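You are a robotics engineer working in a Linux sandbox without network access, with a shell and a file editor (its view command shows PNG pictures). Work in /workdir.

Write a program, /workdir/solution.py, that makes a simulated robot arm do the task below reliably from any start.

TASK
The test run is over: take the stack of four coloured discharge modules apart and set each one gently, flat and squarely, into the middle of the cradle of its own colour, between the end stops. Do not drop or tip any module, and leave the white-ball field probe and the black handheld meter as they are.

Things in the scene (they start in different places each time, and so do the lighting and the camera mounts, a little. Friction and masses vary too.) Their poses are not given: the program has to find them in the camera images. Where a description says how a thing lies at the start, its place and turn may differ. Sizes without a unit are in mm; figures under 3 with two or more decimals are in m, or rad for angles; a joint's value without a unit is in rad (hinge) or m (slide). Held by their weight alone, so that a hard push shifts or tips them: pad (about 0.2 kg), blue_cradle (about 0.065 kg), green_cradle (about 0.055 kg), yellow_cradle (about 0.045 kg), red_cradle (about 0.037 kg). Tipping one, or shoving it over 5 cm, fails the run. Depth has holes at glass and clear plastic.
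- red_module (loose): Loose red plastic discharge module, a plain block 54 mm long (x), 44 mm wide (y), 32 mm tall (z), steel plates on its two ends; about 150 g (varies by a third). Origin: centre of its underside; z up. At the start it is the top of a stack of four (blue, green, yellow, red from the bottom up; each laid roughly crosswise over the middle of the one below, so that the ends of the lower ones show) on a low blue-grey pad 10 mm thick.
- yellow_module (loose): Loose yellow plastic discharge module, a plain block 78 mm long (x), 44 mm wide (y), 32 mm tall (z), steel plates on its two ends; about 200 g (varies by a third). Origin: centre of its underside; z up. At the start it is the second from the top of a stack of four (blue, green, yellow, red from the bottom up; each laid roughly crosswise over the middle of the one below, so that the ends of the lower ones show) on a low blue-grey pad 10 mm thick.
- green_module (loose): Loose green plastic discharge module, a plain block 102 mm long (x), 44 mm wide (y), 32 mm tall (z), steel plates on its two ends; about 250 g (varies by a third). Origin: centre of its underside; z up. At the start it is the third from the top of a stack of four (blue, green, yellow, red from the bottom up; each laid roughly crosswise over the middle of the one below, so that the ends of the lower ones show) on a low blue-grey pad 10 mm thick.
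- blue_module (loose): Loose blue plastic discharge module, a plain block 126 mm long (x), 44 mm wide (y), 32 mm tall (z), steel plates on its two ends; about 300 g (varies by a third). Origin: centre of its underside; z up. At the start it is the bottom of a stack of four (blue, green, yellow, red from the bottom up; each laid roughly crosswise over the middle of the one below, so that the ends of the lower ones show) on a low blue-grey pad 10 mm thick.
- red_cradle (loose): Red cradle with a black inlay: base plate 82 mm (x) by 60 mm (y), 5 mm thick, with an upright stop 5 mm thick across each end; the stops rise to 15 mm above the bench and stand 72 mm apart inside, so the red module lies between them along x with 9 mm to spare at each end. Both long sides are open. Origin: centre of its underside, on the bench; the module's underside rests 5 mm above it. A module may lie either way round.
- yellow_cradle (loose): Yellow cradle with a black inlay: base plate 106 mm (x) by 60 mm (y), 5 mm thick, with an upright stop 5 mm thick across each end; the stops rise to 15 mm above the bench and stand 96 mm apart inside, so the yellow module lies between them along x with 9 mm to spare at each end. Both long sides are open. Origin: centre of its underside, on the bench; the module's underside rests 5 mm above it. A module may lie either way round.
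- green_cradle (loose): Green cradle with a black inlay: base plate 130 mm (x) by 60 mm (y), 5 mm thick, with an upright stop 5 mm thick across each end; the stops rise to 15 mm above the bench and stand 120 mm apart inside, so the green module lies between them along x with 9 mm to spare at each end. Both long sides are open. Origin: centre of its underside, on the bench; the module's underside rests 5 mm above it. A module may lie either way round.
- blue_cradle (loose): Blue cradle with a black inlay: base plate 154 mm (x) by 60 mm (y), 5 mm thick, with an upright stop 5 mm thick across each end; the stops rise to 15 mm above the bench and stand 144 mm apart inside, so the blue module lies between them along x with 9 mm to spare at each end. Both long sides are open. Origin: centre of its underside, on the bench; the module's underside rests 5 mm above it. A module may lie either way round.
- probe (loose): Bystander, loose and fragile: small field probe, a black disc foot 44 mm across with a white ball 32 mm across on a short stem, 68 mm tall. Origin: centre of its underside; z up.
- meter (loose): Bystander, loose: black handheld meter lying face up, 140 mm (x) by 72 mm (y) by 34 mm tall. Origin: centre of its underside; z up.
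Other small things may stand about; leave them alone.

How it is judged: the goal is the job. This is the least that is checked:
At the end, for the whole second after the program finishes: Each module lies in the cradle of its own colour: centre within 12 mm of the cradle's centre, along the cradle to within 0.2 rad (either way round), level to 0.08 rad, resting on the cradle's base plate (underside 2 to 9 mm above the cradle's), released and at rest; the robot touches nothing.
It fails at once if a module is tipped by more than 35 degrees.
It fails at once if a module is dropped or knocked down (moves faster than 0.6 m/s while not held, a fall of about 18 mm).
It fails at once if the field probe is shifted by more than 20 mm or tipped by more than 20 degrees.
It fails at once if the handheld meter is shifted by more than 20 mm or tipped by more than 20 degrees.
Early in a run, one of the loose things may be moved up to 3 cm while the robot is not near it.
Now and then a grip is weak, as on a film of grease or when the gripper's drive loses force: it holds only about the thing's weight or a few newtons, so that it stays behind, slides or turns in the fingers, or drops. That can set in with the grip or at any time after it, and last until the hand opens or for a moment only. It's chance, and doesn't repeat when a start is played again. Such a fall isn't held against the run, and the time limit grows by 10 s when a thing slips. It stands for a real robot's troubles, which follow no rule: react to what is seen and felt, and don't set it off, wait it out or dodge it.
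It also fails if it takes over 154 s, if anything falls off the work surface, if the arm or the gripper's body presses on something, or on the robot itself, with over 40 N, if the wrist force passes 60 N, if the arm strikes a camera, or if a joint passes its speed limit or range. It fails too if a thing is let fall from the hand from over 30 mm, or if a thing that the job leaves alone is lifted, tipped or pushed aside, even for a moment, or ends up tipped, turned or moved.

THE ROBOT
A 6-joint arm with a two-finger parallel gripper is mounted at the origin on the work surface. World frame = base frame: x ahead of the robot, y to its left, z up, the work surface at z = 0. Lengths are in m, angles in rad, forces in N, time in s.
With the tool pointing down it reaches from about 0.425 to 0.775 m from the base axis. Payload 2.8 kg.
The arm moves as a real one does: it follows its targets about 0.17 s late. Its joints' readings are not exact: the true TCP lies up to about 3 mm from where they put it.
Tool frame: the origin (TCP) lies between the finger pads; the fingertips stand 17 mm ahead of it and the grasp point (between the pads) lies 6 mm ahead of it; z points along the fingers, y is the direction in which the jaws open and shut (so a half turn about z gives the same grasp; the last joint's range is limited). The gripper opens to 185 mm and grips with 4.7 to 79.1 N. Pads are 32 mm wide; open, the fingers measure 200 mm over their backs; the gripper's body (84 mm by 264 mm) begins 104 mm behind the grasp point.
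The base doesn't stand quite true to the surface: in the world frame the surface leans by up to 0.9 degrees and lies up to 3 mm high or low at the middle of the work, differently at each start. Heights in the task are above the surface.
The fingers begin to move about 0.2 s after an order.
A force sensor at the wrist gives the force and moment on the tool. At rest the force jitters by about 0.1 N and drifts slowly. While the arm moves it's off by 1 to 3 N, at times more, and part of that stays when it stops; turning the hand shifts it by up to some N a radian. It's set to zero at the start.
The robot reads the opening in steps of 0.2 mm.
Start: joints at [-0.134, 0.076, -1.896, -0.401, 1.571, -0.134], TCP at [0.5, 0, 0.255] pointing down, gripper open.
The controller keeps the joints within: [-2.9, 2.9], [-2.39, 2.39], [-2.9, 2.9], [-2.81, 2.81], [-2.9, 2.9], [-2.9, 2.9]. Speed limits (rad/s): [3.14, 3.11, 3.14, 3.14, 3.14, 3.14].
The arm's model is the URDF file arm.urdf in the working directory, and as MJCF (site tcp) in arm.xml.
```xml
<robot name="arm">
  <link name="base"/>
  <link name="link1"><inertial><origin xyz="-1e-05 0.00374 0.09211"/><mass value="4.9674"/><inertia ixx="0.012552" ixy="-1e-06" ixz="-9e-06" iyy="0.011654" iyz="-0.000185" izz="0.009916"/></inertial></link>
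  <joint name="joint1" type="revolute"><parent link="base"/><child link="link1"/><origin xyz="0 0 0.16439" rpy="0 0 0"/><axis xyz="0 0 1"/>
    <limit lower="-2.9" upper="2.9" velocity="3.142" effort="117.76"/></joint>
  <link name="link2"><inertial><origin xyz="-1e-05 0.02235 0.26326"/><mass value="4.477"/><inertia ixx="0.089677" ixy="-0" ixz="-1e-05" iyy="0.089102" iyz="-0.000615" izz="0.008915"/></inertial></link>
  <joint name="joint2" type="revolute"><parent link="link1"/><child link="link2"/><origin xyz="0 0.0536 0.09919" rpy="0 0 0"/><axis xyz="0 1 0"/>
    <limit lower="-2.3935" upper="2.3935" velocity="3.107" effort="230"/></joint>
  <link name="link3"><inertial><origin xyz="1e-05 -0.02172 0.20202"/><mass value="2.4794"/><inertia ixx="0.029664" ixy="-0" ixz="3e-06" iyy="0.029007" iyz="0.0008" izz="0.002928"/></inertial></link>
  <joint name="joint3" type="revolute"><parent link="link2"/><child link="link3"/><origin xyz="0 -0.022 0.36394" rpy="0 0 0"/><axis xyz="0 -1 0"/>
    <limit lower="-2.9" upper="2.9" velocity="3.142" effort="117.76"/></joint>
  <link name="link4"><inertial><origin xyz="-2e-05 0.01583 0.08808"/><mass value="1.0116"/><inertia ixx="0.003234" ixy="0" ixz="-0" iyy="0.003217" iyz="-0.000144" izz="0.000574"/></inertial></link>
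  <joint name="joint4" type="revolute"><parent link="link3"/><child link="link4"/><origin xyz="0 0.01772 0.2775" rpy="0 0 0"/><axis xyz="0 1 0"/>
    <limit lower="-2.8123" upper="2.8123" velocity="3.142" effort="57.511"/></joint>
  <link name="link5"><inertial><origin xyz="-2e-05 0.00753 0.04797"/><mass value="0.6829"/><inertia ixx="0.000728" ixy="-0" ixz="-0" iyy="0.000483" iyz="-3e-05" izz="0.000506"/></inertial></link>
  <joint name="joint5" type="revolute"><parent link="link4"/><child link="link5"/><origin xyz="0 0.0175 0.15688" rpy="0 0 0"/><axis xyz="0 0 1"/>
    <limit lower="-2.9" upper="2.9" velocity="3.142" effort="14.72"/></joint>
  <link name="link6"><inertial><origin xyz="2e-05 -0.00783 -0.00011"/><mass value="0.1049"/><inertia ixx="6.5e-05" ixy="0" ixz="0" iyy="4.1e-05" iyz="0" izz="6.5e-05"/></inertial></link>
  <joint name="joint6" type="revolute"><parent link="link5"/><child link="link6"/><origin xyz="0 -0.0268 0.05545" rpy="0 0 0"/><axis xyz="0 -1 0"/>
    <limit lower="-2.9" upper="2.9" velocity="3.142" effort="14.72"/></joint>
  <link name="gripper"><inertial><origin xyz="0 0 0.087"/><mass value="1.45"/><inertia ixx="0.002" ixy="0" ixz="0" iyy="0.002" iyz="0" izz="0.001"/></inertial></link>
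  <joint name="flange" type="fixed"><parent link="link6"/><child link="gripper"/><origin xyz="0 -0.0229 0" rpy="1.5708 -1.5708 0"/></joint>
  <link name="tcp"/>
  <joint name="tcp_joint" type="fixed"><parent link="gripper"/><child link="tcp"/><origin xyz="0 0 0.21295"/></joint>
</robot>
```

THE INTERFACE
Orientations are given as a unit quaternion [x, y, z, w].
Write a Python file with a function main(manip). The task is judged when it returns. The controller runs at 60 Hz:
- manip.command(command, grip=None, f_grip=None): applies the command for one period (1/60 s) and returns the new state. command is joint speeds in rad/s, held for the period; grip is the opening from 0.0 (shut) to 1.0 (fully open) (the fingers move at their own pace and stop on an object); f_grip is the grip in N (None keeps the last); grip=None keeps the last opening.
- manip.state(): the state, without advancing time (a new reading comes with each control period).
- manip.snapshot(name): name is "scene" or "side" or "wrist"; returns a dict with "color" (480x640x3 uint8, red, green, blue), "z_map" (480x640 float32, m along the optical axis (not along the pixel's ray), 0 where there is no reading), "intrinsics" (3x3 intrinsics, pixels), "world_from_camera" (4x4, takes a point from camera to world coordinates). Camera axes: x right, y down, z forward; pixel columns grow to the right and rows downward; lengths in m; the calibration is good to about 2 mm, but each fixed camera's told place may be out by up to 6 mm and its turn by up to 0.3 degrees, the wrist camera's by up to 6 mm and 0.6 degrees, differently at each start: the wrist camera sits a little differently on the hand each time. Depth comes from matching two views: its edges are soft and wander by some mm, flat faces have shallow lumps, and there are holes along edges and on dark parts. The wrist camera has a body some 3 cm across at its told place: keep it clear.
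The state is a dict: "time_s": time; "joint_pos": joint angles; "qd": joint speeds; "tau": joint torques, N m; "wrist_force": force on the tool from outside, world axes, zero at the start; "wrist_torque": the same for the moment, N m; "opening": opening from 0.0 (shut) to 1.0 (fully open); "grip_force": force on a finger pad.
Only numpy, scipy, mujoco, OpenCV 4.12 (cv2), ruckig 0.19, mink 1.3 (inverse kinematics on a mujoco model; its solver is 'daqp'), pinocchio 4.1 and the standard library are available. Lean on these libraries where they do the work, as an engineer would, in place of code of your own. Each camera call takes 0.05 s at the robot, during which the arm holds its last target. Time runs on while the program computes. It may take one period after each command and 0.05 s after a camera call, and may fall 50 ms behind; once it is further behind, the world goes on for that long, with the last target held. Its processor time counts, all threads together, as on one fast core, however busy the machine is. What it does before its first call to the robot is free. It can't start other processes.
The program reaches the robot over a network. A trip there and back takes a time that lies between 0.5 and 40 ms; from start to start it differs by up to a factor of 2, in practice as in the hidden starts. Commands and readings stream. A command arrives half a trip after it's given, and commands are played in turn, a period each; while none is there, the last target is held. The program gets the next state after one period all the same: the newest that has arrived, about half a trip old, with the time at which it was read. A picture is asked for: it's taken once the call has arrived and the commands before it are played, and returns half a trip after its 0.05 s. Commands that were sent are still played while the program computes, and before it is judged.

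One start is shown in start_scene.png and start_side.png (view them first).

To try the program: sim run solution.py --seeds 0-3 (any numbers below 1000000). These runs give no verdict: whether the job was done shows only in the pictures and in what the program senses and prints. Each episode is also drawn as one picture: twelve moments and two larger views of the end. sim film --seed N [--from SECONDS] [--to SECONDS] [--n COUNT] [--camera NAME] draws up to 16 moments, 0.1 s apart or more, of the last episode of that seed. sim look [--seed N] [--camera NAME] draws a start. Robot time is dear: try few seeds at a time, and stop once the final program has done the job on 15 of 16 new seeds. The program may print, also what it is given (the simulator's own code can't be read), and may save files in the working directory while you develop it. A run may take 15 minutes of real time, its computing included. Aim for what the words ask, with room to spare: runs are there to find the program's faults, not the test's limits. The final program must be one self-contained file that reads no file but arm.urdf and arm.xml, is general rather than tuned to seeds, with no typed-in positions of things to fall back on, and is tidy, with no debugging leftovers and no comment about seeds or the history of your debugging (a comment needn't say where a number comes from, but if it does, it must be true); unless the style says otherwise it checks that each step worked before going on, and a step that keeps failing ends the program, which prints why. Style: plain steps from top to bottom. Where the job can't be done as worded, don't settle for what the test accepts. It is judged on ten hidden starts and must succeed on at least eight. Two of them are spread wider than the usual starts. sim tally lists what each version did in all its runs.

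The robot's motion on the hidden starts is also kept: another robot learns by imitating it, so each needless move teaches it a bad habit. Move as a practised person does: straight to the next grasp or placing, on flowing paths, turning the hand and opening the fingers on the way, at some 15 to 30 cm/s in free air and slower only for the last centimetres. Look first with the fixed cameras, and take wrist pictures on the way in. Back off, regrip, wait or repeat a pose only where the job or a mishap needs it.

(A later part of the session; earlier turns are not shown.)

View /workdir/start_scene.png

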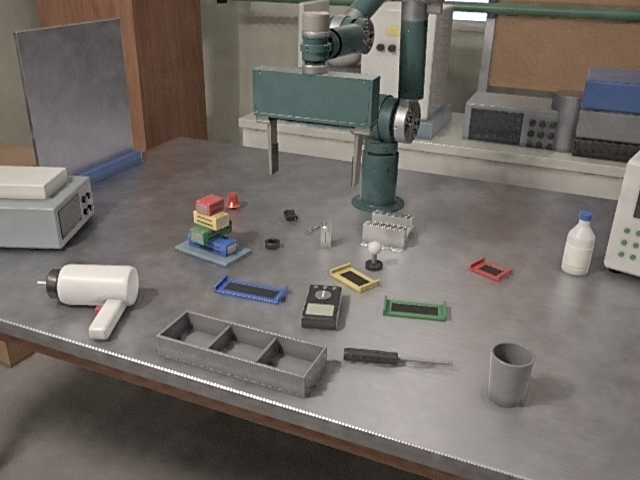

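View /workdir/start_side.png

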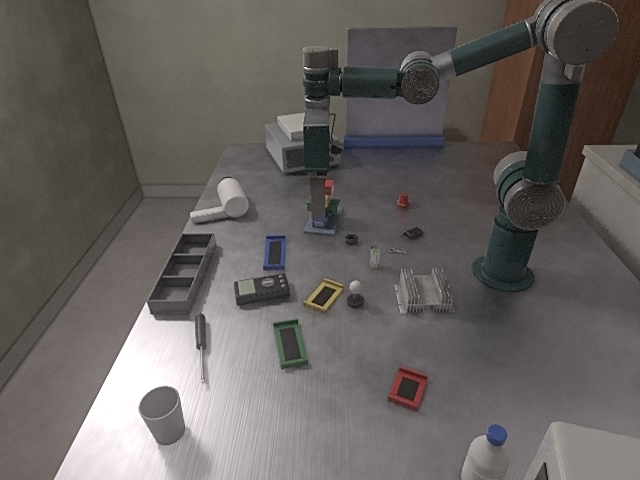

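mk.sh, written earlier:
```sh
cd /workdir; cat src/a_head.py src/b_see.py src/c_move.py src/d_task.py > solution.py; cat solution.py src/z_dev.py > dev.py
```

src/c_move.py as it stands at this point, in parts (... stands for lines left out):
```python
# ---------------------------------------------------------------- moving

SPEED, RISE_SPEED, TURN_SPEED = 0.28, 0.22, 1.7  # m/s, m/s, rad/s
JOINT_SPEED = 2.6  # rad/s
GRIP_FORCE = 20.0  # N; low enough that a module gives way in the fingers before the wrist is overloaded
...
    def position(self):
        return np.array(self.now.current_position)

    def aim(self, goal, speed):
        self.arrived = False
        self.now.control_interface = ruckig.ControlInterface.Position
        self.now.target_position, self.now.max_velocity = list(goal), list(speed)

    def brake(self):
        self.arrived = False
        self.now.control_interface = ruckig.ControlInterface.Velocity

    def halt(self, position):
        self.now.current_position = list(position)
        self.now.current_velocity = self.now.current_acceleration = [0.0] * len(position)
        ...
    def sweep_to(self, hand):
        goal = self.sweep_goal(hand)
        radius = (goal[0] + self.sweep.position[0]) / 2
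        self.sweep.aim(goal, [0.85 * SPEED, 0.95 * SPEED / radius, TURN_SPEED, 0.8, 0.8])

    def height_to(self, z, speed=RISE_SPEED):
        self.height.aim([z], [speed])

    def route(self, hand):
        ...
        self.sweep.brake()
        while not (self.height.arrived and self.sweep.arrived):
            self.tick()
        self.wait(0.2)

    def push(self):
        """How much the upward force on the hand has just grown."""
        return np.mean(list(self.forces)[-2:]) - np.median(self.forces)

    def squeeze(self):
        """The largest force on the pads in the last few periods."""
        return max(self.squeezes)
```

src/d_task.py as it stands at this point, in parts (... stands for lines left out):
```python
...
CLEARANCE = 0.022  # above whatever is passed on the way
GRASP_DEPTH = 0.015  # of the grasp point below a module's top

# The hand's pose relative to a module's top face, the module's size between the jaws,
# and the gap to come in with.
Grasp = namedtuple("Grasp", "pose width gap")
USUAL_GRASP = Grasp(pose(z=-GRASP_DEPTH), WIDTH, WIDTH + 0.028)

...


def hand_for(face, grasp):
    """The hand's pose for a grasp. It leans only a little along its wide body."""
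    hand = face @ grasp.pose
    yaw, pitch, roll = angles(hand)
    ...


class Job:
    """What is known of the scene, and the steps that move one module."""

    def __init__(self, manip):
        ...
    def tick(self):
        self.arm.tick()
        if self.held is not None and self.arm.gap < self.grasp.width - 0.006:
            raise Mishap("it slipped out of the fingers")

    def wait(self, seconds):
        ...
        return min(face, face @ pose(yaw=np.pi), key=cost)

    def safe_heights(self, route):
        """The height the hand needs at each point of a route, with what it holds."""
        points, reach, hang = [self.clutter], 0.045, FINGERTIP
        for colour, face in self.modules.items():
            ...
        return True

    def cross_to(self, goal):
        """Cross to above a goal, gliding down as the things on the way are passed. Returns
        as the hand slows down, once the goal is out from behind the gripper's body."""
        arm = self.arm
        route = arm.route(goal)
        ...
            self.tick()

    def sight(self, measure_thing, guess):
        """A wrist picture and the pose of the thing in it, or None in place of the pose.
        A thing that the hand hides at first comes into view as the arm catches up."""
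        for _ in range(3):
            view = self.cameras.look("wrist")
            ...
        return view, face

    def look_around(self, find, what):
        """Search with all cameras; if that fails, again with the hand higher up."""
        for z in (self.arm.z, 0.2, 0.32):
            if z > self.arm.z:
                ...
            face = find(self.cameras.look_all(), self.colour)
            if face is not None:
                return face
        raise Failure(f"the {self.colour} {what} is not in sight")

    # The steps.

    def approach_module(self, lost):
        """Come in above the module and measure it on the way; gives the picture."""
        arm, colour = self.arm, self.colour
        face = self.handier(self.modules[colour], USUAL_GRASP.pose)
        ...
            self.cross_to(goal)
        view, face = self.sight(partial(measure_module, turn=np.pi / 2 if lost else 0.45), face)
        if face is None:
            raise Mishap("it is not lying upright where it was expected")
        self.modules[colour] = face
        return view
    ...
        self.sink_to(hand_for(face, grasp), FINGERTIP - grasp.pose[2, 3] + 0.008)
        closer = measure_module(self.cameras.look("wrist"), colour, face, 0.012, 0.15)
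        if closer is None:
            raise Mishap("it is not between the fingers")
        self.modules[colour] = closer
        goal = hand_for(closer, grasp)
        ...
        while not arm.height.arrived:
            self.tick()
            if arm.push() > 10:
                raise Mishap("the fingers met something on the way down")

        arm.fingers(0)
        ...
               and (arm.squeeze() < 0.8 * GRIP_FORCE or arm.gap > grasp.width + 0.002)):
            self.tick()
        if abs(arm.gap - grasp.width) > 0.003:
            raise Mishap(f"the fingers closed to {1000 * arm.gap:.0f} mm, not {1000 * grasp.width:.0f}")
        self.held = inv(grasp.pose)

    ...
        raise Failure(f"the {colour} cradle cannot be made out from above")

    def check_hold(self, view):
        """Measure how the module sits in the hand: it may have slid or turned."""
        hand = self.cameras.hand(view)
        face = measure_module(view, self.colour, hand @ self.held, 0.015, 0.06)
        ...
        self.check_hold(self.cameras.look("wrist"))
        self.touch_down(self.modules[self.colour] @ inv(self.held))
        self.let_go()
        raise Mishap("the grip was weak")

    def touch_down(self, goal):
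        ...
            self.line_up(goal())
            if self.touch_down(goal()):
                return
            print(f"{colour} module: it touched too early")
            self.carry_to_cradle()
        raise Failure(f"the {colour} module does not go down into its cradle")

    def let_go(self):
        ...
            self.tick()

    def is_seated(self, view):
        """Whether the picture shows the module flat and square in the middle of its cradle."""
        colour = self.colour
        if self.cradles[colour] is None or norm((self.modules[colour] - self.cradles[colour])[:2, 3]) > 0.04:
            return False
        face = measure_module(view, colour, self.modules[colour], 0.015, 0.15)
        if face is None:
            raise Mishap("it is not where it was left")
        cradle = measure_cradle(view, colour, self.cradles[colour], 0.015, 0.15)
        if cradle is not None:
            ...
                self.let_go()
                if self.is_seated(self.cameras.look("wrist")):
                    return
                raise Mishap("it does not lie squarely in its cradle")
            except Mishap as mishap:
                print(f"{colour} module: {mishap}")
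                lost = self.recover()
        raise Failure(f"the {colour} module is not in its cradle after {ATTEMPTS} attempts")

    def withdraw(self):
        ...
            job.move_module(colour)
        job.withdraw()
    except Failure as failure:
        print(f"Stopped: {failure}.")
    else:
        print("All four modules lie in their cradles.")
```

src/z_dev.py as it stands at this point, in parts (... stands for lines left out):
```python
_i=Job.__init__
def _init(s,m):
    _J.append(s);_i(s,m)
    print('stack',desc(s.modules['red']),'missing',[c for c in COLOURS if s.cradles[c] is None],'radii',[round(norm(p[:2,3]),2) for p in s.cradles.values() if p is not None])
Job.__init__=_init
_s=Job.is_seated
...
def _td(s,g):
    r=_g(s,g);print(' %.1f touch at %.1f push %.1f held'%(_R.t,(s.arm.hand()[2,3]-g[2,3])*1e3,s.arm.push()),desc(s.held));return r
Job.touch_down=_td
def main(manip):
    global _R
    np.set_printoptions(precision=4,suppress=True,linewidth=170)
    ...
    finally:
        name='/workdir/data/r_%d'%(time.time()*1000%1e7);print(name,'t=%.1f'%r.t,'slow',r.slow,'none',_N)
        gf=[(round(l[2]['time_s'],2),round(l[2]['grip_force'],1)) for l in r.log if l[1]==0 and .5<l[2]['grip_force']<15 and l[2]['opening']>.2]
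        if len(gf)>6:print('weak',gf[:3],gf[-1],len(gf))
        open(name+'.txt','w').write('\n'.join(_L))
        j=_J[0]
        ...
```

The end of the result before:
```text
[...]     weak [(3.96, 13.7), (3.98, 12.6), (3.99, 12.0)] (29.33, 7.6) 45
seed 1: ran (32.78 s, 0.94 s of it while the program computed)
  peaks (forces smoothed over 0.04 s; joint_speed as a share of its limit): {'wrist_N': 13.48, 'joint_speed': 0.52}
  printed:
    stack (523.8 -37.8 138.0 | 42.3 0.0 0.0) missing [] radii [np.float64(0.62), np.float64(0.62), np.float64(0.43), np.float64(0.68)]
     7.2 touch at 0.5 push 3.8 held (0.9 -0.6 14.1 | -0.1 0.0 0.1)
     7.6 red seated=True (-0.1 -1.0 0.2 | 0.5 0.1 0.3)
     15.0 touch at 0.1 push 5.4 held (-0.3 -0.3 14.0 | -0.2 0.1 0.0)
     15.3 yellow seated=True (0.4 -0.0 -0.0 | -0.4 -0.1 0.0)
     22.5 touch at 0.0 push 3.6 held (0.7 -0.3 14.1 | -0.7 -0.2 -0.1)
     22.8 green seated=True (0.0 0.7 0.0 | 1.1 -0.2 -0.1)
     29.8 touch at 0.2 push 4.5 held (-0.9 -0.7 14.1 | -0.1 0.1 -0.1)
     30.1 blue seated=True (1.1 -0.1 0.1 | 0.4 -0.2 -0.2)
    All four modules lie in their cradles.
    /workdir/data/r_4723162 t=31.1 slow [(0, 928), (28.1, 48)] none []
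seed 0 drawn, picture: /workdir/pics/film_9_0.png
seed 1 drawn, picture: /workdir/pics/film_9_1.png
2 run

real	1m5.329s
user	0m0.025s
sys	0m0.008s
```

```bash
cd /workdir; cat data/r_4752070.txt; python plot.py data/r_4752070.pk 0 17; cp pics/plot.png pics/plot0.png;  python plot.py data/r_4752070.pk 17 35
```

View /workdir/pics/plot0.png

View /workdir/pics/plot.png

View /workdir/pics/film_9_0.png

```text
  2.0 #3 module red (617.2 -201.8 138.6 | -6.8 0.1 0.1) d=(1.3 -1.8 0.6 | -0.6 0.1 0.1)
  2.5 #4 module red (618.1 -202.6 138.8 | -4.5 0.0 0.1) d=(1.0 -0.7 0.2 | 2.3 -0.0 -0.0)
  6.2 #5 cradle red (585.1 303.6 4.4 | 84.6 0.0 0.0) d=(-6.1 -0.2 -0.6 | -0.6 0.0 0.0)
  6.2 #5 module red (608.4 259.5 88.5 | 74.9 1.1 -4.0) d=(-2.3 0.6 -23.6 | 0.5 1.3 -3.6)
  6.6 #6 module red (585.4 304.5 66.5 | 84.0 0.7 -2.8) d=(0.2 -0.5 -0.0 | -0.9 0.0 -0.2)
  6.6 #6 cradle red (585.4 303.1 4.2 | 84.7 0.0 0.0) d=(-0.5 -0.3 -0.2 | 0.1 0.0 0.0)
  8.2 #7 module red (587.0 302.9 36.2 | 85.4 0.4 -0.1) d=(-0.6 -0.7 -0.0 | 0.6 0.5 0.1)
  8.2 #7 cradle red (585.9 303.6 4.1 | 85.2 0.0 0.0) d=(0.6 -0.4 -0.1 | 0.5 0.0 0.0)
 10.7 #8 module yellow (620.4 -203.8 106.8 | 78.8 0.3 -0.1) d=(-3.5 -4.7 0.8 | -4.9 0.3 -0.1)
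 11.1 #9 module yellow (620.5 -203.8 106.6 | 79.8 0.4 0.0) d=(0.0 -0.1 -0.2 | 1.0 0.1 0.2)
 13.6 #10 cradle yellow (505.9 -114.7 5.1 | 69.1 0.0 0.0) d=(13.4 -7.6 0.1 | -0.1 0.0 0.0)
 13.6 #10 module yellow (532.1 -150.3 107.0 | 73.5 0.5 -0.3) d=(0.9 0.5 -22.8 | 0.6 0.2 -0.3)
 14.3 #11 module yellow (508.4 -116.1 74.9 | 68.5 0.0 -0.2) d=(0.2 -0.7 0.0 | -0.8 -0.0 0.2)
 14.3 #11 cradle yellow (505.1 -114.9 4.7 | 68.4 0.0 0.0) d=(-0.4 0.7 -0.4 | -0.7 0.0 0.0)
 15.7 #12 module yellow (506.8 -115.1 36.6 | 68.6 0.4 -0.0) d=(0.0 -0.7 -0.1 | 0.2 0.4 0.1)
 15.7 #12 cradle yellow (505.8 -114.6 4.7 | 69.4 0.0 0.0) d=(0.6 -0.5 -0.0 | 1.0 0.0 0.0)
 17.3 #13 module green (619.9 -203.8 74.4 | -10.8 0.0 -0.0) d=(4.2 -3.6 0.4 | -4.5 0.0 -0.0)
 17.8 #14 module green (620.4 -203.3 74.6 | -11.7 0.0 0.1) d=(0.4 0.6 0.2 | -0.9 -0.0 0.1)
 22.1 #15 cradle green (316.3 375.5 3.2 | 58.4 0.0 0.0) d=(-4.1 -1.4 -1.8 | -0.5 0.0 0.0)
 22.1 #15 module green (359.2 357.0 91.5 | 53.7 0.1 0.0) d=(-1.7 0.2 -1.4 | 0.5 0.1 -0.0)
 22.7 #16 module green (319.6 378.1 70.9 | 58.7 -0.4 -0.0) d=(0.9 -1.1 0.0 | 0.2 0.1 0.1)
 22.7 #16 cradle green (315.6 375.9 2.6 | 57.5 0.0 0.0) d=(-0.1 0.8 -0.5 | -0.8 0.0 0.0)
 24.2 #17 module green (316.9 378.0 34.7 | 57.9 0.2 -0.1) d=(1.3 0.3 -0.1 | 0.3 0.4 -0.1)
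 24.2 #17 cradle green (316.2 376.3 2.8 | 58.0 0.0 0.0) d=(0.7 -0.3 0.2 | 0.5 0.0 0.0)
 27.5 #18 module blue (623.6 -207.9 42.8 | 76.5 0.3 0.1) d=(-7.2 -8.4 0.8 | -7.3 0.3 0.1)
 28.0 #19 module blue (623.7 -208.7 42.7 | 76.6 0.3 0.2) d=(-0.7 -0.3 -0.1 | 0.2 0.1 0.1)
 31.5 #20 cradle blue (334.6 -270.5 4.7 | -76.2 0.0 0.0) d=(1.8 -2.4 -0.3 | -0.2 0.0 0.0)
 31.5 #20 module blue (372.7 -270.2 91.1 | -61.1 0.0 -0.0) d=(-0.5 -0.6 -1.3 | 0.2 -0.0 0.1)
 32.1 #21 module blue (337.0 -273.3 73.4 | -76.0 -0.5 0.2) d=(0.9 0.1 -0.0 | 0.0 -0.0 -0.1)
 32.1 #21 cradle blue (334.4 -270.8 4.3 | -75.7 0.0 0.0) d=(0.2 -0.2 -0.4 | 0.5 0.0 0.0)
 33.6 #22 module blue (335.5 -272.5 36.4 | -75.5 0.0 0.2) d=(1.0 0.2 -0.0 | 0.2 0.2 0.2)
 33.6 #22 cradle blue (334.2 -270.9 4.1 | -75.5 0.0 0.0) d=(0.1 -0.2 -0.3 | 0.2 0.0 0.0)
```

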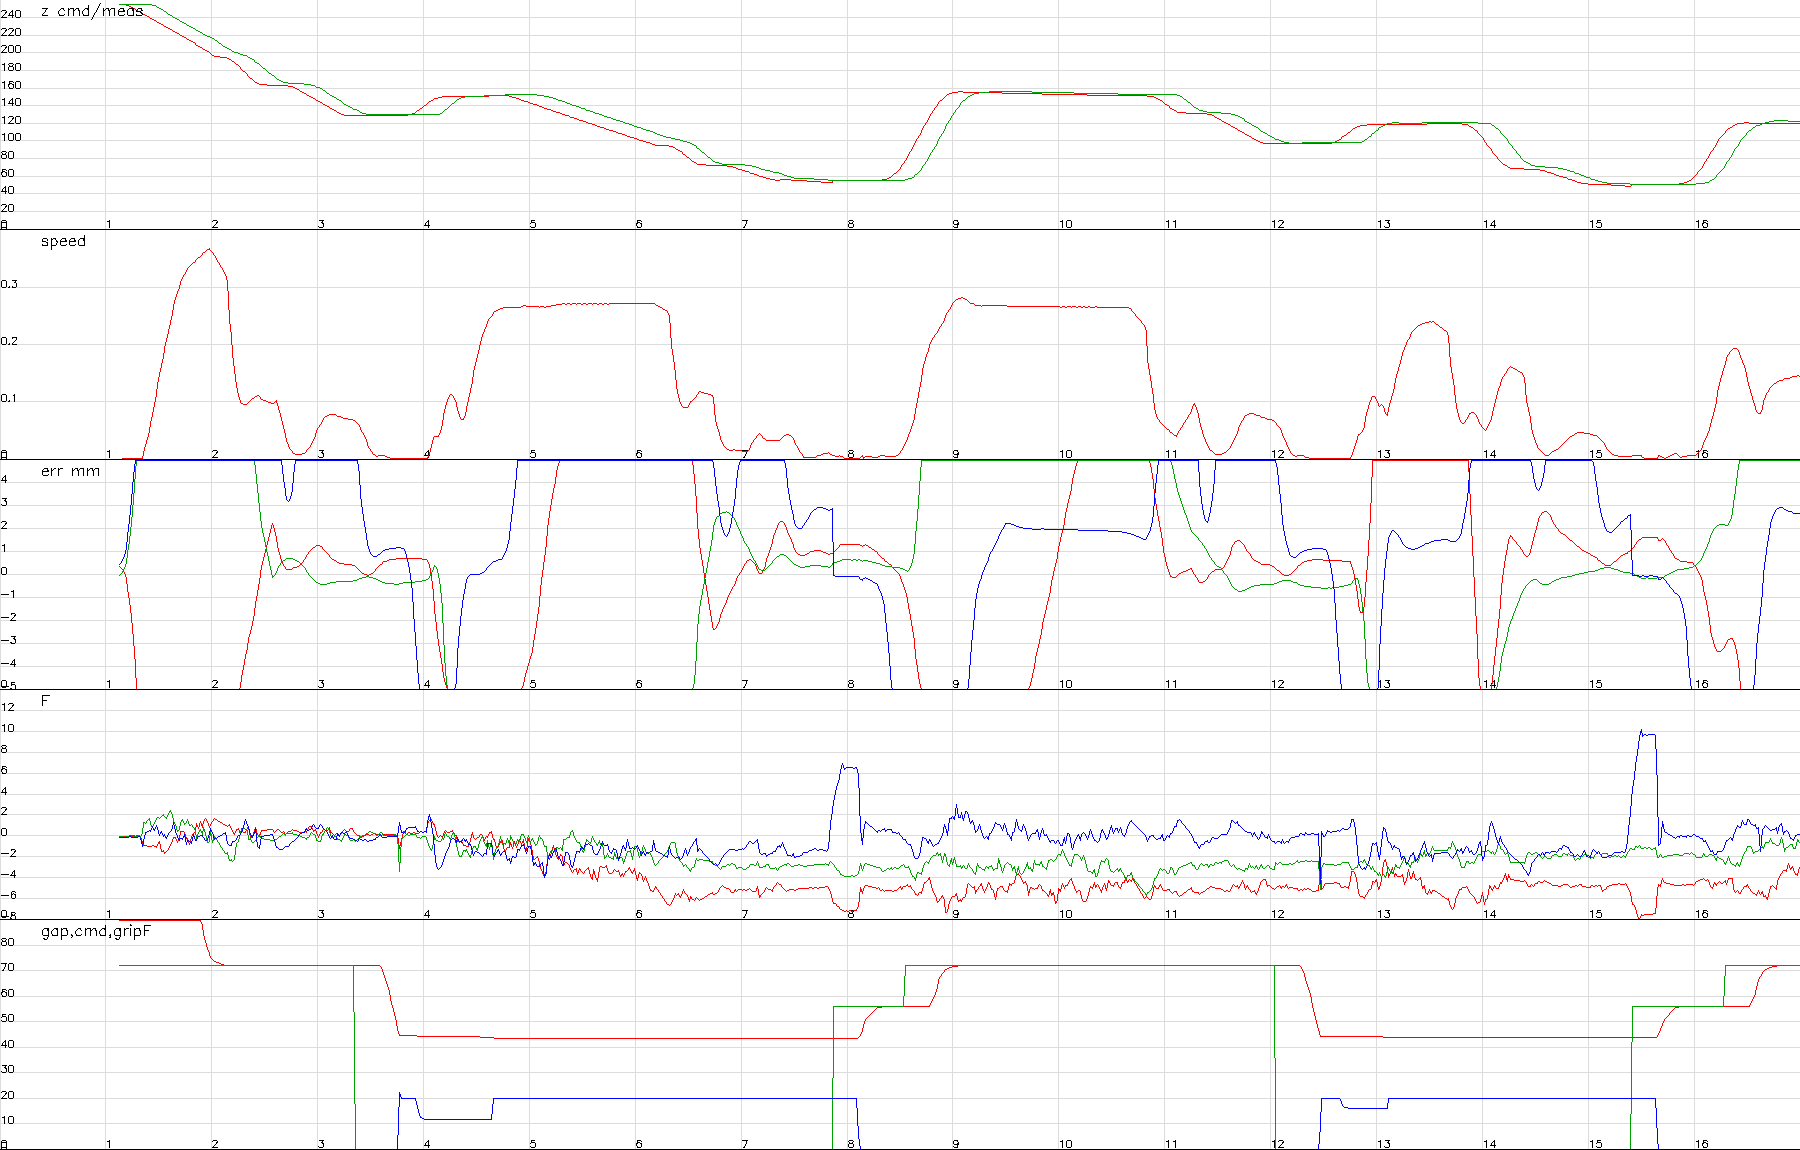

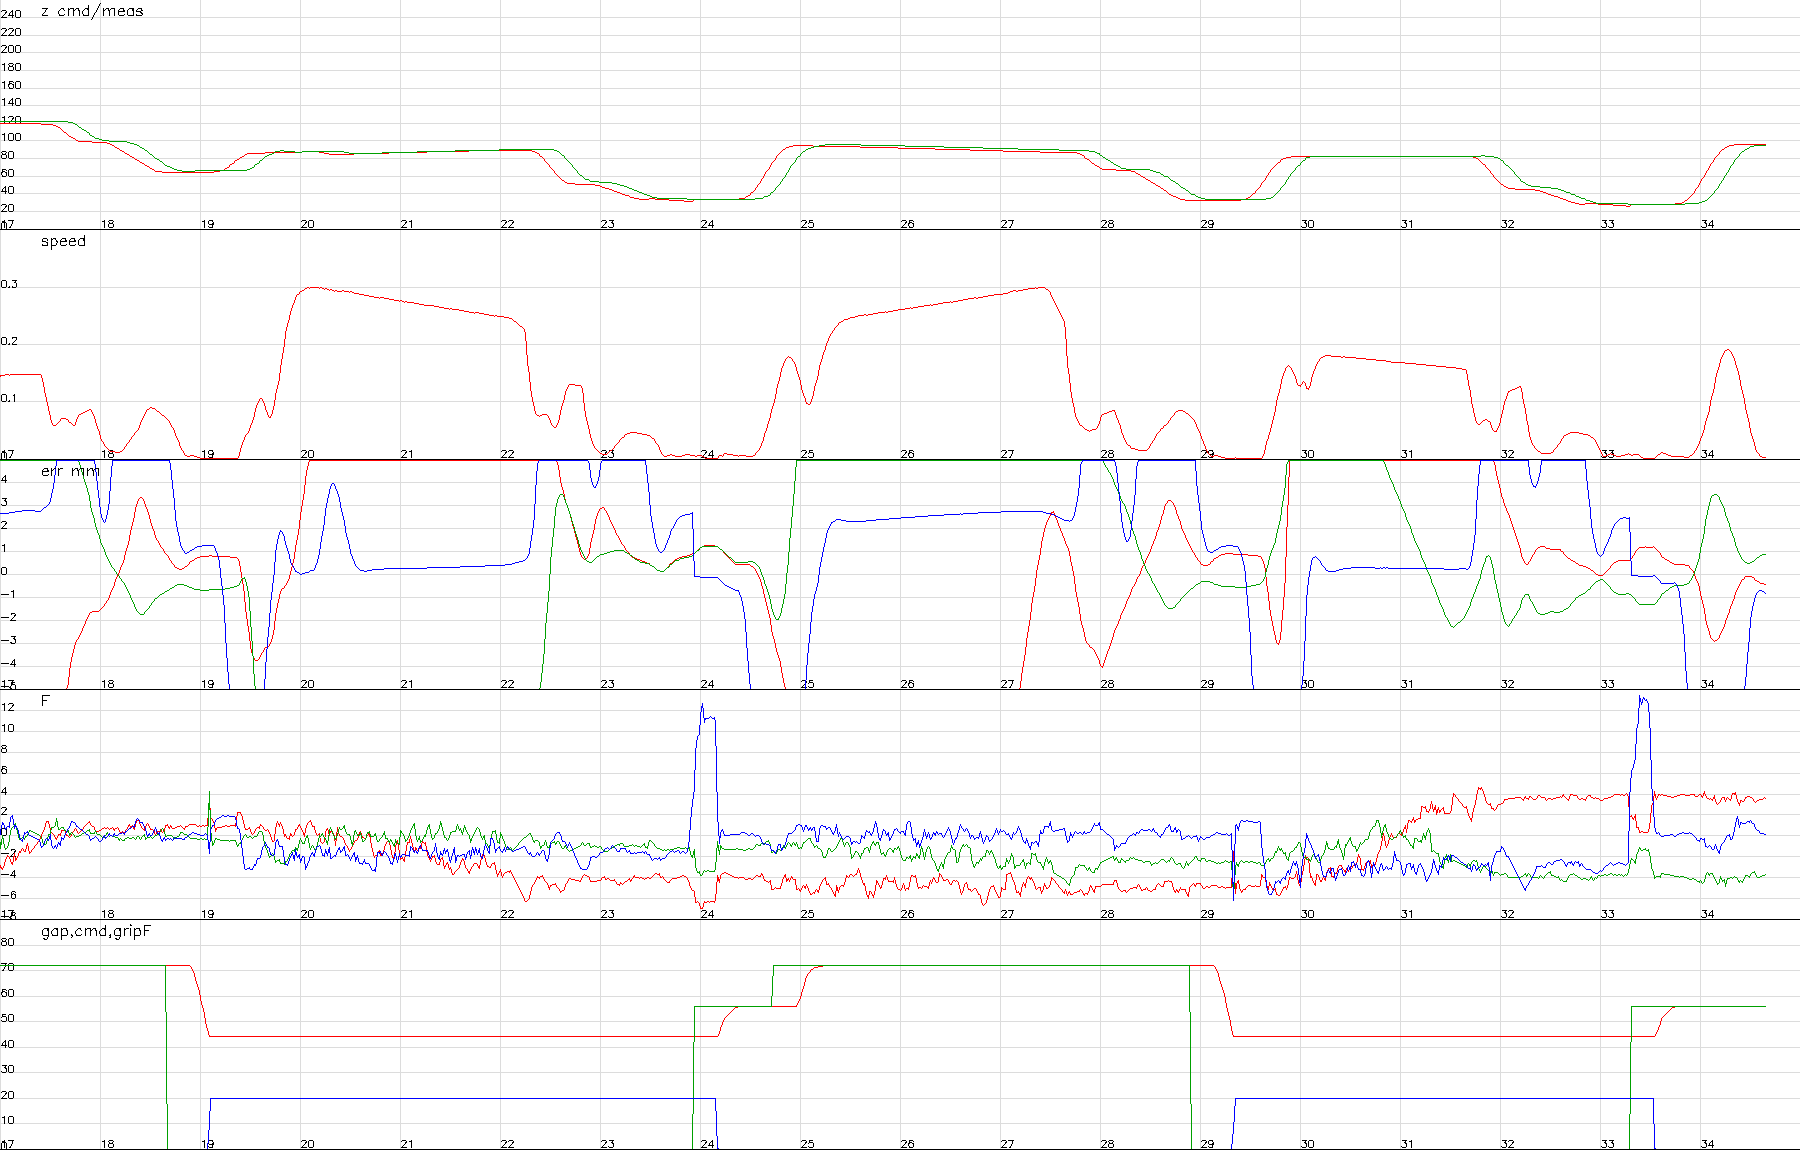

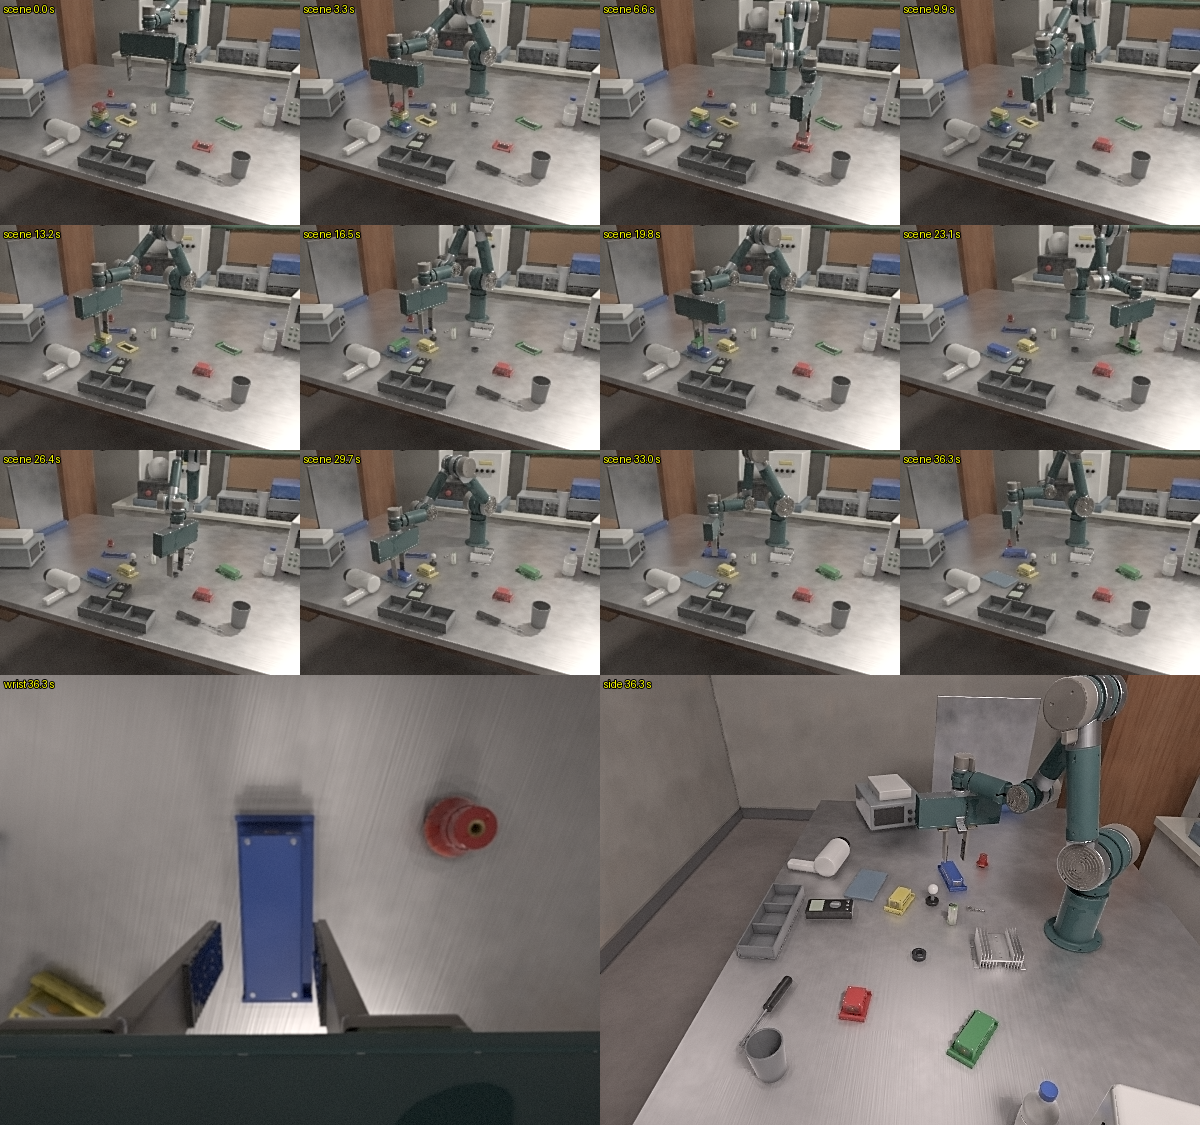

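```bash
cd /workdir; python - <<'E'
s=open('src/c_move.py').read()
def rep(a,b):
    global s
    assert a in s,a
    s=s.replace(a,b)
rep('''    def aim(self, goal, speed):
''','''    def aim(self, goal, speed, end_speed=0.0):
''')
rep('''list(goal), list(speed)
''','''list(goal), list(speed)
        self.now.target_velocity = [end_speed] * len(goal)
''')
rep('''        self.now.control_interface = ruckig.ControlInterface.Velocity
''','''        self.now.control_interface = ruckig.ControlInterface.Velocity
        self.now.target_velocity = [0.0] * len(self.position)
''')
rep('''        self.sweep.aim(goal, [0.85 * SPEED, 0.95 * SPEED / radius, TURN_SPEED, 0.8, 0.8])
''','''        way = np.abs(goal - self.sweep.position)[:2] * [1, radius]
        outward, around = SPEED * np.maximum(way / max(norm(way), 1e-6), 0.4)
        self.sweep.aim(goal, [outward, around / radius, TURN_SPEED, 0.8, 0.8])
''')
rep('''speed=RISE_SPEED):
        self.height.aim([z], [speed])''','''speed=RISE_SPEED, end_speed=0.0):
        self.height.aim([z], [speed], end_speed)''')
rep("0.28, 0.22, 1.7","0.27, 0.22, 1.8");rep("190.0","150.0")
open('src/c_move.py','w').write(s)
E
cat > src/d_task.py <<'E'
# ---------------------------------------------------------------- handling

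ATTEMPTS = 6  # for each module
HOVER = 0.06  # the hand comes in this far above a grasp or a placing
CLEARANCE = 0.034  # above things on the way; more than a module can slide in the fingers
DEEP, SHALLOW = 0.015, 0.006  # depths of the grasp point below a module's top
ENTRY_SPEED, LANDING_SPEED, TOUCH_SPEED = 0.07, 0.04, 0.008  # m/s

# The hand's pose relative to a module's top face, the module's size between the jaws,
# and the gap to come in with.
Grasp = namedtuple("Grasp", "pose width gap")
USUAL_GRASP = Grasp(pose(z=-DEEP), WIDTH, WIDTH + 0.028)


def level(T):
    return pose(*T[:3, 3], angles(T)[0])


def hand_for(face, grasp):
    """The hand's pose for a grasp. It leans only a little along its wide body."""
    hand = face @ grasp.pose
    yaw, pitch, roll = angles(hand)
    return pose(*hand[:3, 3], yaw, np.clip(pitch, -0.6, 0.6), np.clip(roll, -0.25, 0.25))


def grasps(colour):
    """The ways to hold a module, best first: by its sides, or else by its ends, high enough
    for the fingertips to stay above a cradle's stops."""
    length = LENGTH[colour]
    room = length / 4 - 0.01
    for shift, depth, spare in product((0, room, -room), (DEEP, SHALLOW), (0.028, 0.012)):
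        yield Grasp(pose(shift, 0, -depth), WIDTH, WIDTH + spare)
    for spare in (0.028, 0.012):
        yield Grasp(pose(0, 0, -SHALLOW, np.pi / 2), length, length + spare)


def count_under(hand, points, half_x, half_y, z):
    """How many points a box that comes down with the hand would meet; z is its underside."""
    p = apply(inv(hand), points)
    return np.sum((np.abs(p[:, 0]) < half_x) & (np.abs(p[:, 1]) < half_y) & (p[:, 2] > z))


class Job:
    """What is known of the scene, and the steps that move one module."""

    def __init__(self, manip):
        self.arm = Arm(manip)
        self.cameras = Cameras(manip, self.arm.hand())
        self.arm.stand_on(self.cameras.bench)
        views = self.cameras.first_views
        self.modules = find_stack(views)  # their top faces
        self.cradles = {colour: find_cradle(views, colour) for colour in COLOURS}
        self.clutter = find_clutter(views, self.modules["red"])
        self.colour = None  # of the module being moved
        self.grasp = USUAL_GRASP
        self.held = None  # its top face in the hand frame, while it is in the hand

    # The steps, in their order.

    def move_module(self, colour):
        self.colour, lost = colour, False
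        for _ in range(ATTEMPTS):
            try:
                view = self.approach_module(lost)
                if self.is_seated(view):
                    return
                self.choose_grasp(view)
                self.grip_module()
                self.lift_module()
                self.carry_to_cradle()
                self.set_into_cradle()
                self.let_go()
                if self.is_seated(self.cameras.look("wrist")):
                    return
                raise Mishap("it does not lie squarely in its cradle")
            except Mishap as mishap:
                print(f"{colour} module: {mishap}")
                lost = self.recover()
        raise Failure(f"the {colour} module is not in its cradle after {ATTEMPTS} attempts")

    def approach_module(self, lost):
        """Come in above the module and measure it on the way; gives the picture."""
        arm, colour = self.arm, self.colour
        face = self.handier(self.modules[colour], USUAL_GRASP.pose)
        goal = level(face) @ USUAL_GRASP.pose
        if lost or arm.left_to(goal) > 0.01:
            self.rise_for(goal)
            arm.fingers(USUAL_GRASP.gap)
            self.cross_to(goal)
        view, face = self.sight(partial(measure_module, turn=np.pi / 2 if lost else 0.45), face)
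        if face is None:
            raise Mishap("it is not lying upright where it was expected")
        self.modules[colour] = face
        return view

    def choose_grasp(self, view):
        """Take the first grasp that leaves room for the fingers beside the module, and for
        the gripper's body both there and at the cradle."""
        colour = self.colour
        points = view.points(3)[0]
        x, y, z = apply(inv(self.modules[colour]), points).T
        beside = points[(z > -HEIGHT) & (z < 0.02) & (np.hypot(x, y) < 0.11)
                        & ((np.abs(x) > LENGTH[colour] / 2 + 0.004) | (np.abs(y) > WIDTH / 2 + 0.004))]
        seats = [] if self.cradles[colour] is None else [self.cradles[colour] @ pose(z=HEIGHT)]
        for margin, grasp in product((0.008, 0.0), grasps(colour)):
            face = self.handier(self.modules[colour], grasp.pose)
            hand = hand_for(face, grasp)
            at_fingers = count_under(hand, beside, 0.019, grasp.gap / 2 + 0.012, -FINGERTIP - 0.002)
            at_body = sum(count_under(h, self.clutter, 0.042 + margin, 0.132 + margin, BODY - margin)
                          for h in [hand] + [seat @ grasp.pose for seat in seats])
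            if at_fingers < 6 and at_body < 2:
                self.modules[colour], self.grasp = face, grasp
                return
        raise Failure(f"there is no room for the hand to take the {colour} module to its cradle")

    def grip_module(self):
        arm, colour, grasp = self.arm, self.colour, self.grasp
        arm.fingers(grasp.gap)
        self.sink_to(hand_for(self.modules[colour], grasp),
                     FINGERTIP - grasp.pose[2, 3] + 0.01, ENTRY_SPEED)
        face = measure_module(self.cameras.look("wrist"), colour, self.modules[colour], 0.012, 0.15)
        if face is None:
            raise Mishap("it is not between the fingers")
        self.modules[colour] = face
        goal = hand_for(face, grasp)
        self.line_up(goal, grasp.gap)
        arm.height_to(goal[2, 3], ENTRY_SPEED)
        while not arm.height.arrived:
            self.tick()
            if arm.push() > 10:
                raise Mishap("the fingers met something on the way down")

        arm.fingers(0)
        deadline = arm.state["time_s"] + 1.2
        while (arm.state["time_s"] < deadline and arm.gap > grasp.width - 0.004
               and (arm.grip_is_weak() or arm.gap > grasp.width + 0.002)):
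            self.tick()
        if abs(arm.gap - grasp.width) > 0.003:
            raise Mishap(f"the fingers closed to {1000 * arm.gap:.0f} mm, not {1000 * grasp.width:.0f}")
        self.held = inv(grasp.pose)

    def lift_module(self):
        """Lift the module clear. If the grip is felt to weaken, leave it there to grip anew."""
        arm = self.arm
        if self.rise_for(self.aim_at_cradle(), give_up=arm.grip_is_weak):
            return
        arm.stop()
        self.check_hold(self.cameras.look("wrist"))
        rest = self.modules[self.colour] @ inv(self.held)
        if arm.hand()[2, 3] > rest[2, 3] + 0.0015:
            self.touch_down(rest)
        self.let_go()
        raise Mishap("the grip was weak")

    def carry_to_cradle(self):
        """Cross to above the cradle and measure it on the way in."""
        for _ in range(3):
            goal = self.aim_at_cradle()
            self.rise_for(goal)
            self.cross_to(goal)
            view, self.cradles[self.colour] = self.sight(measure_cradle, self.cradles[self.colour])
            if self.cradles[self.colour] is not None:
                self.check_hold(view)
                return
        raise Failure(f"the {self.colour} cradle cannot be made out from above")

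    def set_into_cradle(self):
        colour = self.colour
        for _ in range(3):
            self.sink_to(self.placing(), STOP - PLATE + 0.008, LANDING_SPEED)
            view = self.cameras.look("wrist")
            self.check_hold(view)
            cradle = measure_cradle(view, colour, self.cradles[colour], 0.012, 0.1)
            if cradle is not None:
                self.cradles[colour] = cradle
            self.line_up(self.placing(), self.grasp.width)
            if self.touch_down(self.placing()):
                return
            print(f"{colour} module: it touched too early")
            self.carry_to_cradle()
        raise Failure(f"the {colour} module does not go down into its cradle")

    def let_go(self):
        arm = self.arm
        self.modules[self.colour], self.held = arm.hand() @ self.held, None
        arm.fingers(self.grasp.width + 0.012)
        while arm.gap < self.grasp.width + 0.006:
            self.tick()

    def is_seated(self, view):
        """Whether the picture shows the module flat and square in the middle of its cradle."""
        colour = self.colour
        cradle = self.cradles[colour]
        if cradle is None or norm((self.modules[colour] - cradle)[:2, 3]) > 0.04:
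            return False
        face = measure_module(view, colour, self.modules[colour], 0.015, 0.15)
        if face is None:
            raise Mishap("it is not where it was left")
        cradle = measure_cradle(view, colour, cradle, 0.015, 0.15)
        if cradle is not None:
            self.cradles[colour] = cradle
        self.modules[colour] = face
        error = inv(self.cradles[colour] @ pose(z=HEIGHT)) @ face
        return (np.all(np.abs(error[:3, 3]) < [0.005, 0.005, 0.003])
                and abs(error[1, 0]) < 0.07 and norm(error[:2, 2]) < 0.04)

    def recover(self):
        """Stop, open the fingers and see where the module is; True if it had to be searched for."""
        arm, colour = self.arm, self.colour
        self.held = None
        arm.fingers(max(arm.gap, self.grasp.width + 0.012))
        arm.stop()
        face = measure_module(self.cameras.look("wrist"), colour, self.modules[colour], 0.02, 0.3)
        self.modules[colour] = self.look_around(find_module, "module") if face is None else face
        return face is None

    def withdraw(self):
        self.move_up(0.09)

    # Looking.

    def sight(self, measure_thing, guess):
        """A wrist picture and the pose of the thing in it, or None in place of the pose.
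        A thing that the hand hides at first comes into view as the arm catches up."""
        for _ in range(3):
            view = self.cameras.look("wrist")
            face = measure_thing(view, self.colour, guess)
            if face is not None:
                break
            self.wait(0.15)
        return view, face

    def look_around(self, find, what):
        """Search with all cameras; if that fails, again with the hand higher up."""
        for z in (0.0, 0.2, 0.32):
            self.move_up(z)
            face = find(self.cameras.look_all(), self.colour)
            if face is not None:
                return face
        raise Failure(f"the {self.colour} {what} is not in sight")

    def check_hold(self, view):
        """Measure how the module sits in the hand: it may have slid or turned."""
        hand = self.cameras.hand(view)
        face = measure_module(view, self.colour, hand @ self.held, 0.015, 0.06)
        if face is not None:
            self.held = inv(hand) @ face

    # Planning.

    def placing(self):
        """The hand's pose that puts the held module into its cradle."""
        return self.cradles[self.colour] @ pose(z=HEIGHT) @ inv(self.held)

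    def aim_at_cradle(self):
        """Find the cradle if need be, settle which way round the module goes in; gives the placing."""
        cradle = self.cradles[self.colour]
        if cradle is None:
            cradle = self.look_around(find_cradle, "cradle")
        self.cradles[self.colour] = self.handier(cradle, inv(self.held))
        return self.placing()

    def handier(self, face, offset):
        """The face either way round: whichever needs less turning of a hand at face @ offset,
        keeping the last joint well within its range."""
        def cost(option):
            _, bearing, yaw, _, _ = self.arm.sweep_goal(option @ offset)
            return abs(yaw - self.arm.sweep.position[2]) + 10 * max(0, abs(yaw - bearing) - 2.2)
        return min(face, face @ pose(yaw=np.pi), key=cost)

    def safe_heights(self, route):
        """The height the hand needs at each point of a route, with what it holds."""
        points, reach, hang = [self.clutter], max(self.arm.gap, USUAL_GRASP.gap) / 2 + 0.01, FINGERTIP
        for colour, face in self.modules.items():
            x = LENGTH[colour] / 2
            outline = np.array([(a, b, 0) for a in (-x, 0, x) for b in (-WIDTH / 2, WIDTH / 2)])
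            if colour == self.colour and self.held is not None:
                underside = apply(self.held, outline - [0, 0, HEIGHT])
                reach, hang = max(reach, norm(underside[:, :2], axis=1).max()), -underside[:, 2].min()
            else:
                points.append(apply(face, outline))
        points = np.vstack(points)
        distance = cdist(route, points[:, :2])
        under_fingers = np.where(distance < reach + 0.04, points[:, 2], STOP).max(axis=1)
        under_body = np.where(distance < 0.17, points[:, 2], 0).max(axis=1)
        return np.maximum(under_fingers + hang, under_body - BODY) + CLEARANCE

    # Moving.

    def tick(self):
        self.arm.tick()
        if self.held is not None and self.arm.gap < self.grasp.width - 0.006:
            raise Mishap("it slipped out of the fingers")

    def wait(self, seconds):
        for _ in range(round(seconds / DT)):
            self.tick()

    def move_up(self, z):
        if z > self.arm.z:
            self.arm.height_to(z)
            while not self.arm.height.arrived:
                self.tick()
            self.wait(LAG)

    def rise_for(self, goal, give_up=lambda: False):
        """Rise until the crossing to a goal can begin; False if it was given up."""
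        arm = self.arm
        route = arm.route(goal)
        heights = self.safe_heights(route)
        start = np.max(heights - 0.5 * norm(route - route[0], axis=1)) - 0.014
        while arm.z < start and not give_up():
            arm.height_to(max(heights.max(), goal[2, 3] + HOVER))
            self.tick()
        return not give_up()

    def cross_to(self, goal):
        """Cross to above a goal, gliding down as the things on the way are passed. Returns
        as the hand slows down, once the goal is out from behind the gripper's body."""
        arm = self.arm
        route = arm.route(goal)
        heights = np.maximum(self.safe_heights(route), goal[2, 3] + HOVER)
        arm.sweep_to(goal)
        while arm.left_to(goal) > 0.015 or (inv(level(arm.hand())) @ goal)[0, 3] < -0.05:
            here = np.argmin(norm(route - arm.route(goal)[0], axis=1))
            z = heights[here:].max()
            glide = (arm.z - z) / (arm.left_to(goal) / SPEED + 0.15)
            arm.height_to(z, RISE_SPEED if z >= arm.z else np.clip(glide, 0.03, RISE_SPEED))
            self.tick()

    def sink_to(self, goal, above, end_speed):
        """Close in on a goal and sink to some way above it, to pass there at a low speed."""
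        arm = self.arm
        arm.sweep_to(goal)
        while arm.left_to(goal) > 0.015:
            self.tick()
        z = goal[2, 3] + above
        if arm.z > z + 0.01:
            arm.height_to(z, end_speed=-end_speed)
            while not arm.height.arrived:
                self.tick()

    def line_up(self, goal, gap):
        """Hold off the descent until the hand is over a goal and the fingers are at a gap."""
        arm = self.arm
        arm.sweep_to(goal)
        while arm.left_to(goal) > 0.004 or abs(arm.gap - gap) > 0.007:
            arm.height.brake()
            self.tick()

    def touch_down(self, goal):
        """Lower the module until it is felt to rest, or is pressed a little past where it
        should. False if it is stopped too high up."""
        arm, z = self.arm, goal[2, 3]
        arm.height_to(z - 0.0008, LANDING_SPEED)
        while arm.z > z - 0.0044:
            if arm.z < z - 0.0005:
                arm.height_to(z - 0.0045, TOUCH_SPEED)
            self.tick()
            above = arm.hand()[2, 3] - z
            if arm.push() > (3 if above < 0.003 else 7):
                arm.height.halt([z + above])
                return above < 0.004
        return True


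def main(manip):
    try:
        job = Job(manip)
        for colour in COLOURS:
            job.move_module(colour)
        job.withdraw()
    except Failure as failure:
        print(f"Stopped: {failure}.")
    else:
        print("All four modules lie in their cradles.")
E
python - <<'E'
s=open('/workdir/src/c_move.py').read()
s=s.replace('''    def squeeze(self):
        """The largest force on the pads in the last few periods."""
        return max(self.squeezes)''','''    def grip_is_weak(self):
        return max(self.squeezes) < 0.9 * GRIP_FORCE''').replace("self.wait(0.2)","self.wait(LAG)").replace("TIME_LIMIT = 150.0","LAG = 0.25  # s from an order to the reading that shows it\nTIME_LIMIT = 150.0")
open('/workdir/src/c_move.py','w').write(s)
s=open('/workdir/src/z_dev.py').read()
s=s.replace("[round(norm(p[:2,3]),2) for","[round(float(norm(p[:2,3])),2) for").replace("]<15 and","]<18 and").replace("if len(gf)>6:print('weak',gf[:3],gf[-1],len(gf))","""gg=[g for k,g in enumerate(gf) if k==0 or g[0]-gf[k-1][0]>.1];gg=[(g[0],sum(0<=h[0]-g[0]<3 for h in gf),min(h[1] for h in gf if 0<=h[0]-g[0]<1)) for g in gg]
        print('weak',[g for g in gg if g[1]>3])""")
s=s.replace("def main(manip):","""_c=Job.choose_grasp
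def _cg(s,v):
    _c(s,v)
    if s.grasp.gap!=USUAL_GRASP.gap or not np.allclose(s.grasp.pose,USUAL_GRASP.pose):print('  GRASP',desc(s.grasp.pose),s.grasp.gap)
Job.choose_grasp=_cg
def main(manip):""")
open('/workdir/src/z_dev.py','w').write(s)
E
sh mk.sh; time sim run dev.py --seeds 2-5
```

```text
seed 2: ran (40.07 s, 0.39 s of it while the program computed)
  peaks (forces smoothed over 0.04 s; joint_speed as a share of its limit): {'wrist_N': 13.58, 'joint_speed': 0.47}
  printed:
    stack (321.4 297.3 138.0 | 1.9 0.0 0.0) missing [] radii [0.58, 0.68, 0.48, 0.44]
     8.8 touch at -0.1 push 4.1 held (-0.8 0.2 13.5 | -1.3 0.1 -0.2)
     9.1 red seated=True (-0.6 -0.9 -0.1 | -0.5 0.0 0.5)
     17.7 touch at -0.1 push 3.8 held (-0.2 -0.1 13.3 | -0.3 0.1 0.3)
     18.1 yellow seated=True (-0.4 -1.4 -0.1 | 1.1 0.0 0.4)
     27.7 touch at -0.1 push 5.2 held (-1.8 -0.4 14.0 | -0.1 0.1 -0.1)
     28.0 green seated=True (-0.3 -0.7 -0.1 | -0.3 0.0 0.3)
     37.1 touch at 0.0 push 3.2 held (-1.3 -0.5 13.5 | -0.3 0.1 0.1)
     37.4 blue seated=True (-0.0 -1.1 0.0 | -0.9 0.1 0.5)
    All four modules lie in their cradles.
    /workdir/data/r_4918996 t=38.5 slow [(0, 537), (25.8, 48), (35.5, 55), (37.4, 45)] none ['7.0c', '25.5c', '35.2c']
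    weak []
seed 3: ran (33.57 s, 0.51 s of it while the program computed)
  peaks (forces smoothed over 0.04 s; joint_speed as a share of its limit): {'wrist_N': 9.36, 'joint_speed': 0.71}
  printed:
    stack (517.8 174.8 138.0 | 11.4 0.0 0.0) missing [] radii [0.47, 0.56, 0.7, 0.57]
     6.5 touch at -0.5 push 3.4 held (0.0 0.3 13.8 | -0.4 -0.2 -0.2)
     6.8 red seated=True (-0.5 -1.2 -0.3 | -0.2 -0.1 0.2)
     14.1 touch at 0.1 push 4.5 held (0.4 -0.3 13.7 | -0.0 -0.1 -0.2)
     14.4 yellow seated=True (0.5 0.8 -0.1 | -0.7 0.1 -0.1)
     23.0 touch at -0.2 push 3.4 held (-1.4 -0.5 13.6 | -0.2 0.1 0.0)
     23.3 green seated=True (-0.3 -0.7 -0.3 | 0.1 -0.3 0.1)
     30.6 touch at -0.2 push 3.0 held (-0.9 -0.2 13.8 | -0.0 0.0 0.2)
     30.9 blue seated=True (1.2 -0.7 0.1 | -0.6 -0.2 -0.1)
    All four modules lie in their cradles.
    /workdir/data/r_4904948 t=31.9 slow [(0, 542), (29.1, 56)] none ['4.3c', '21.2c', '29.6c']
    weak []
seed 4: ran (32.05 s, 0.99 s of it while the program computed)
  peaks (forces smoothed over 0.04 s; joint_speed as a share of its limit): {'wrist_N': 9.8, 'joint_speed': 0.52}
  printed:
    stack (471.9 247.1 138.0 | 148.1 0.0 0.0) missing [] radii [0.66, 0.68, 0.55, 0.51]
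     7.0 touch at -0.0 push 3.1 held (0.0 -0.7 13.7 | 1.2 -0.1 0.2)
     7.3 red seated=True (-0.6 1.3 -0.2 | 0.5 0.0 0.2)
     13.7 touch at 0.2 push 3.0 held (-0.0 -0.6 13.7 | 0.3 0.2 0.3)
     14.0 yellow seated=True (0.9 -0.1 0.0 | -0.7 0.3 -0.0)
     20.9 touch at 0.1 push 4.0 held (1.0 -1.0 14.0 | 0.3 -0.0 0.1)
     21.2 green seated=True (-0.1 0.0 0.2 | -0.1 0.2 0.2)
    Stopped: the blue cradle cannot be made out from above.
    /workdir/data/r_4908661 t=30.5 slow [(0, 526)] none ['19.0c', '27.4c', '27.6c', '27.8c', '28.1c', '28.7c', '29.0c', '29.2c', '30.0c', '30.2c']
    weak []
seed 5: ran (36.22 s, 0.42 s of it while the program computed)
  peaks (forces smoothed over 0.04 s; joint_speed as a share of its limit): {'wrist_N': 8.94, 'joint_speed': 0.47}
  printed:
    stack (453.3 -359.2 138.0 | 9.3 0.0 0.0) missing [] radii [0.51, 0.59, 0.71, 0.58]
     8.3 touch at 0.1 push 3.3 held (0.8 -0.5 13.8 | -0.1 0.3 0.2)
     8.6 red seated=True (-1.2 0.2 -0.1 | 0.0 0.1 0.4)
     17.2 touch at -0.1 push 4.1 held (0.8 -0.3 13.8 | -0.3 0.2 -0.0)
     17.6 yellow seated=True (1.2 1.4 -0.0 | 0.0 -0.1 -0.2)
     24.6 touch at 0.1 push 5.0 held (-0.2 -0.5 13.8 | -0.1 0.1 0.2)
     24.9 green seated=True (0.5 -0.9 -0.1 | 0.3 0.1 0.1)
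     33.3 touch at 0.0 push 4.9 held (1.3 -1.4 14.1 | 0.9 -0.1 0.3)
     33.6 blue seated=True (1.0 -0.7 0.2 | -0.4 0.0 0.1)
    All four modules lie in their cradles.
    /workdir/data/r_4907174 t=34.6 slow [(0, 532), (31.6, 54)] none ['15.1c', '32.3c']
    weak []
seed 2 drawn, picture: /workdir/pics/film_13_2.png
seed 3 drawn, picture: /workdir/pics/film_13_3.png
seed 4 drawn, picture: /workdir/pics/film_13_4.png
seed 5 drawn, picture: /workdir/pics/film_13_5.png
4 run

real	1m2.387s
user	0m0.025s
sys	0m0.019s
```

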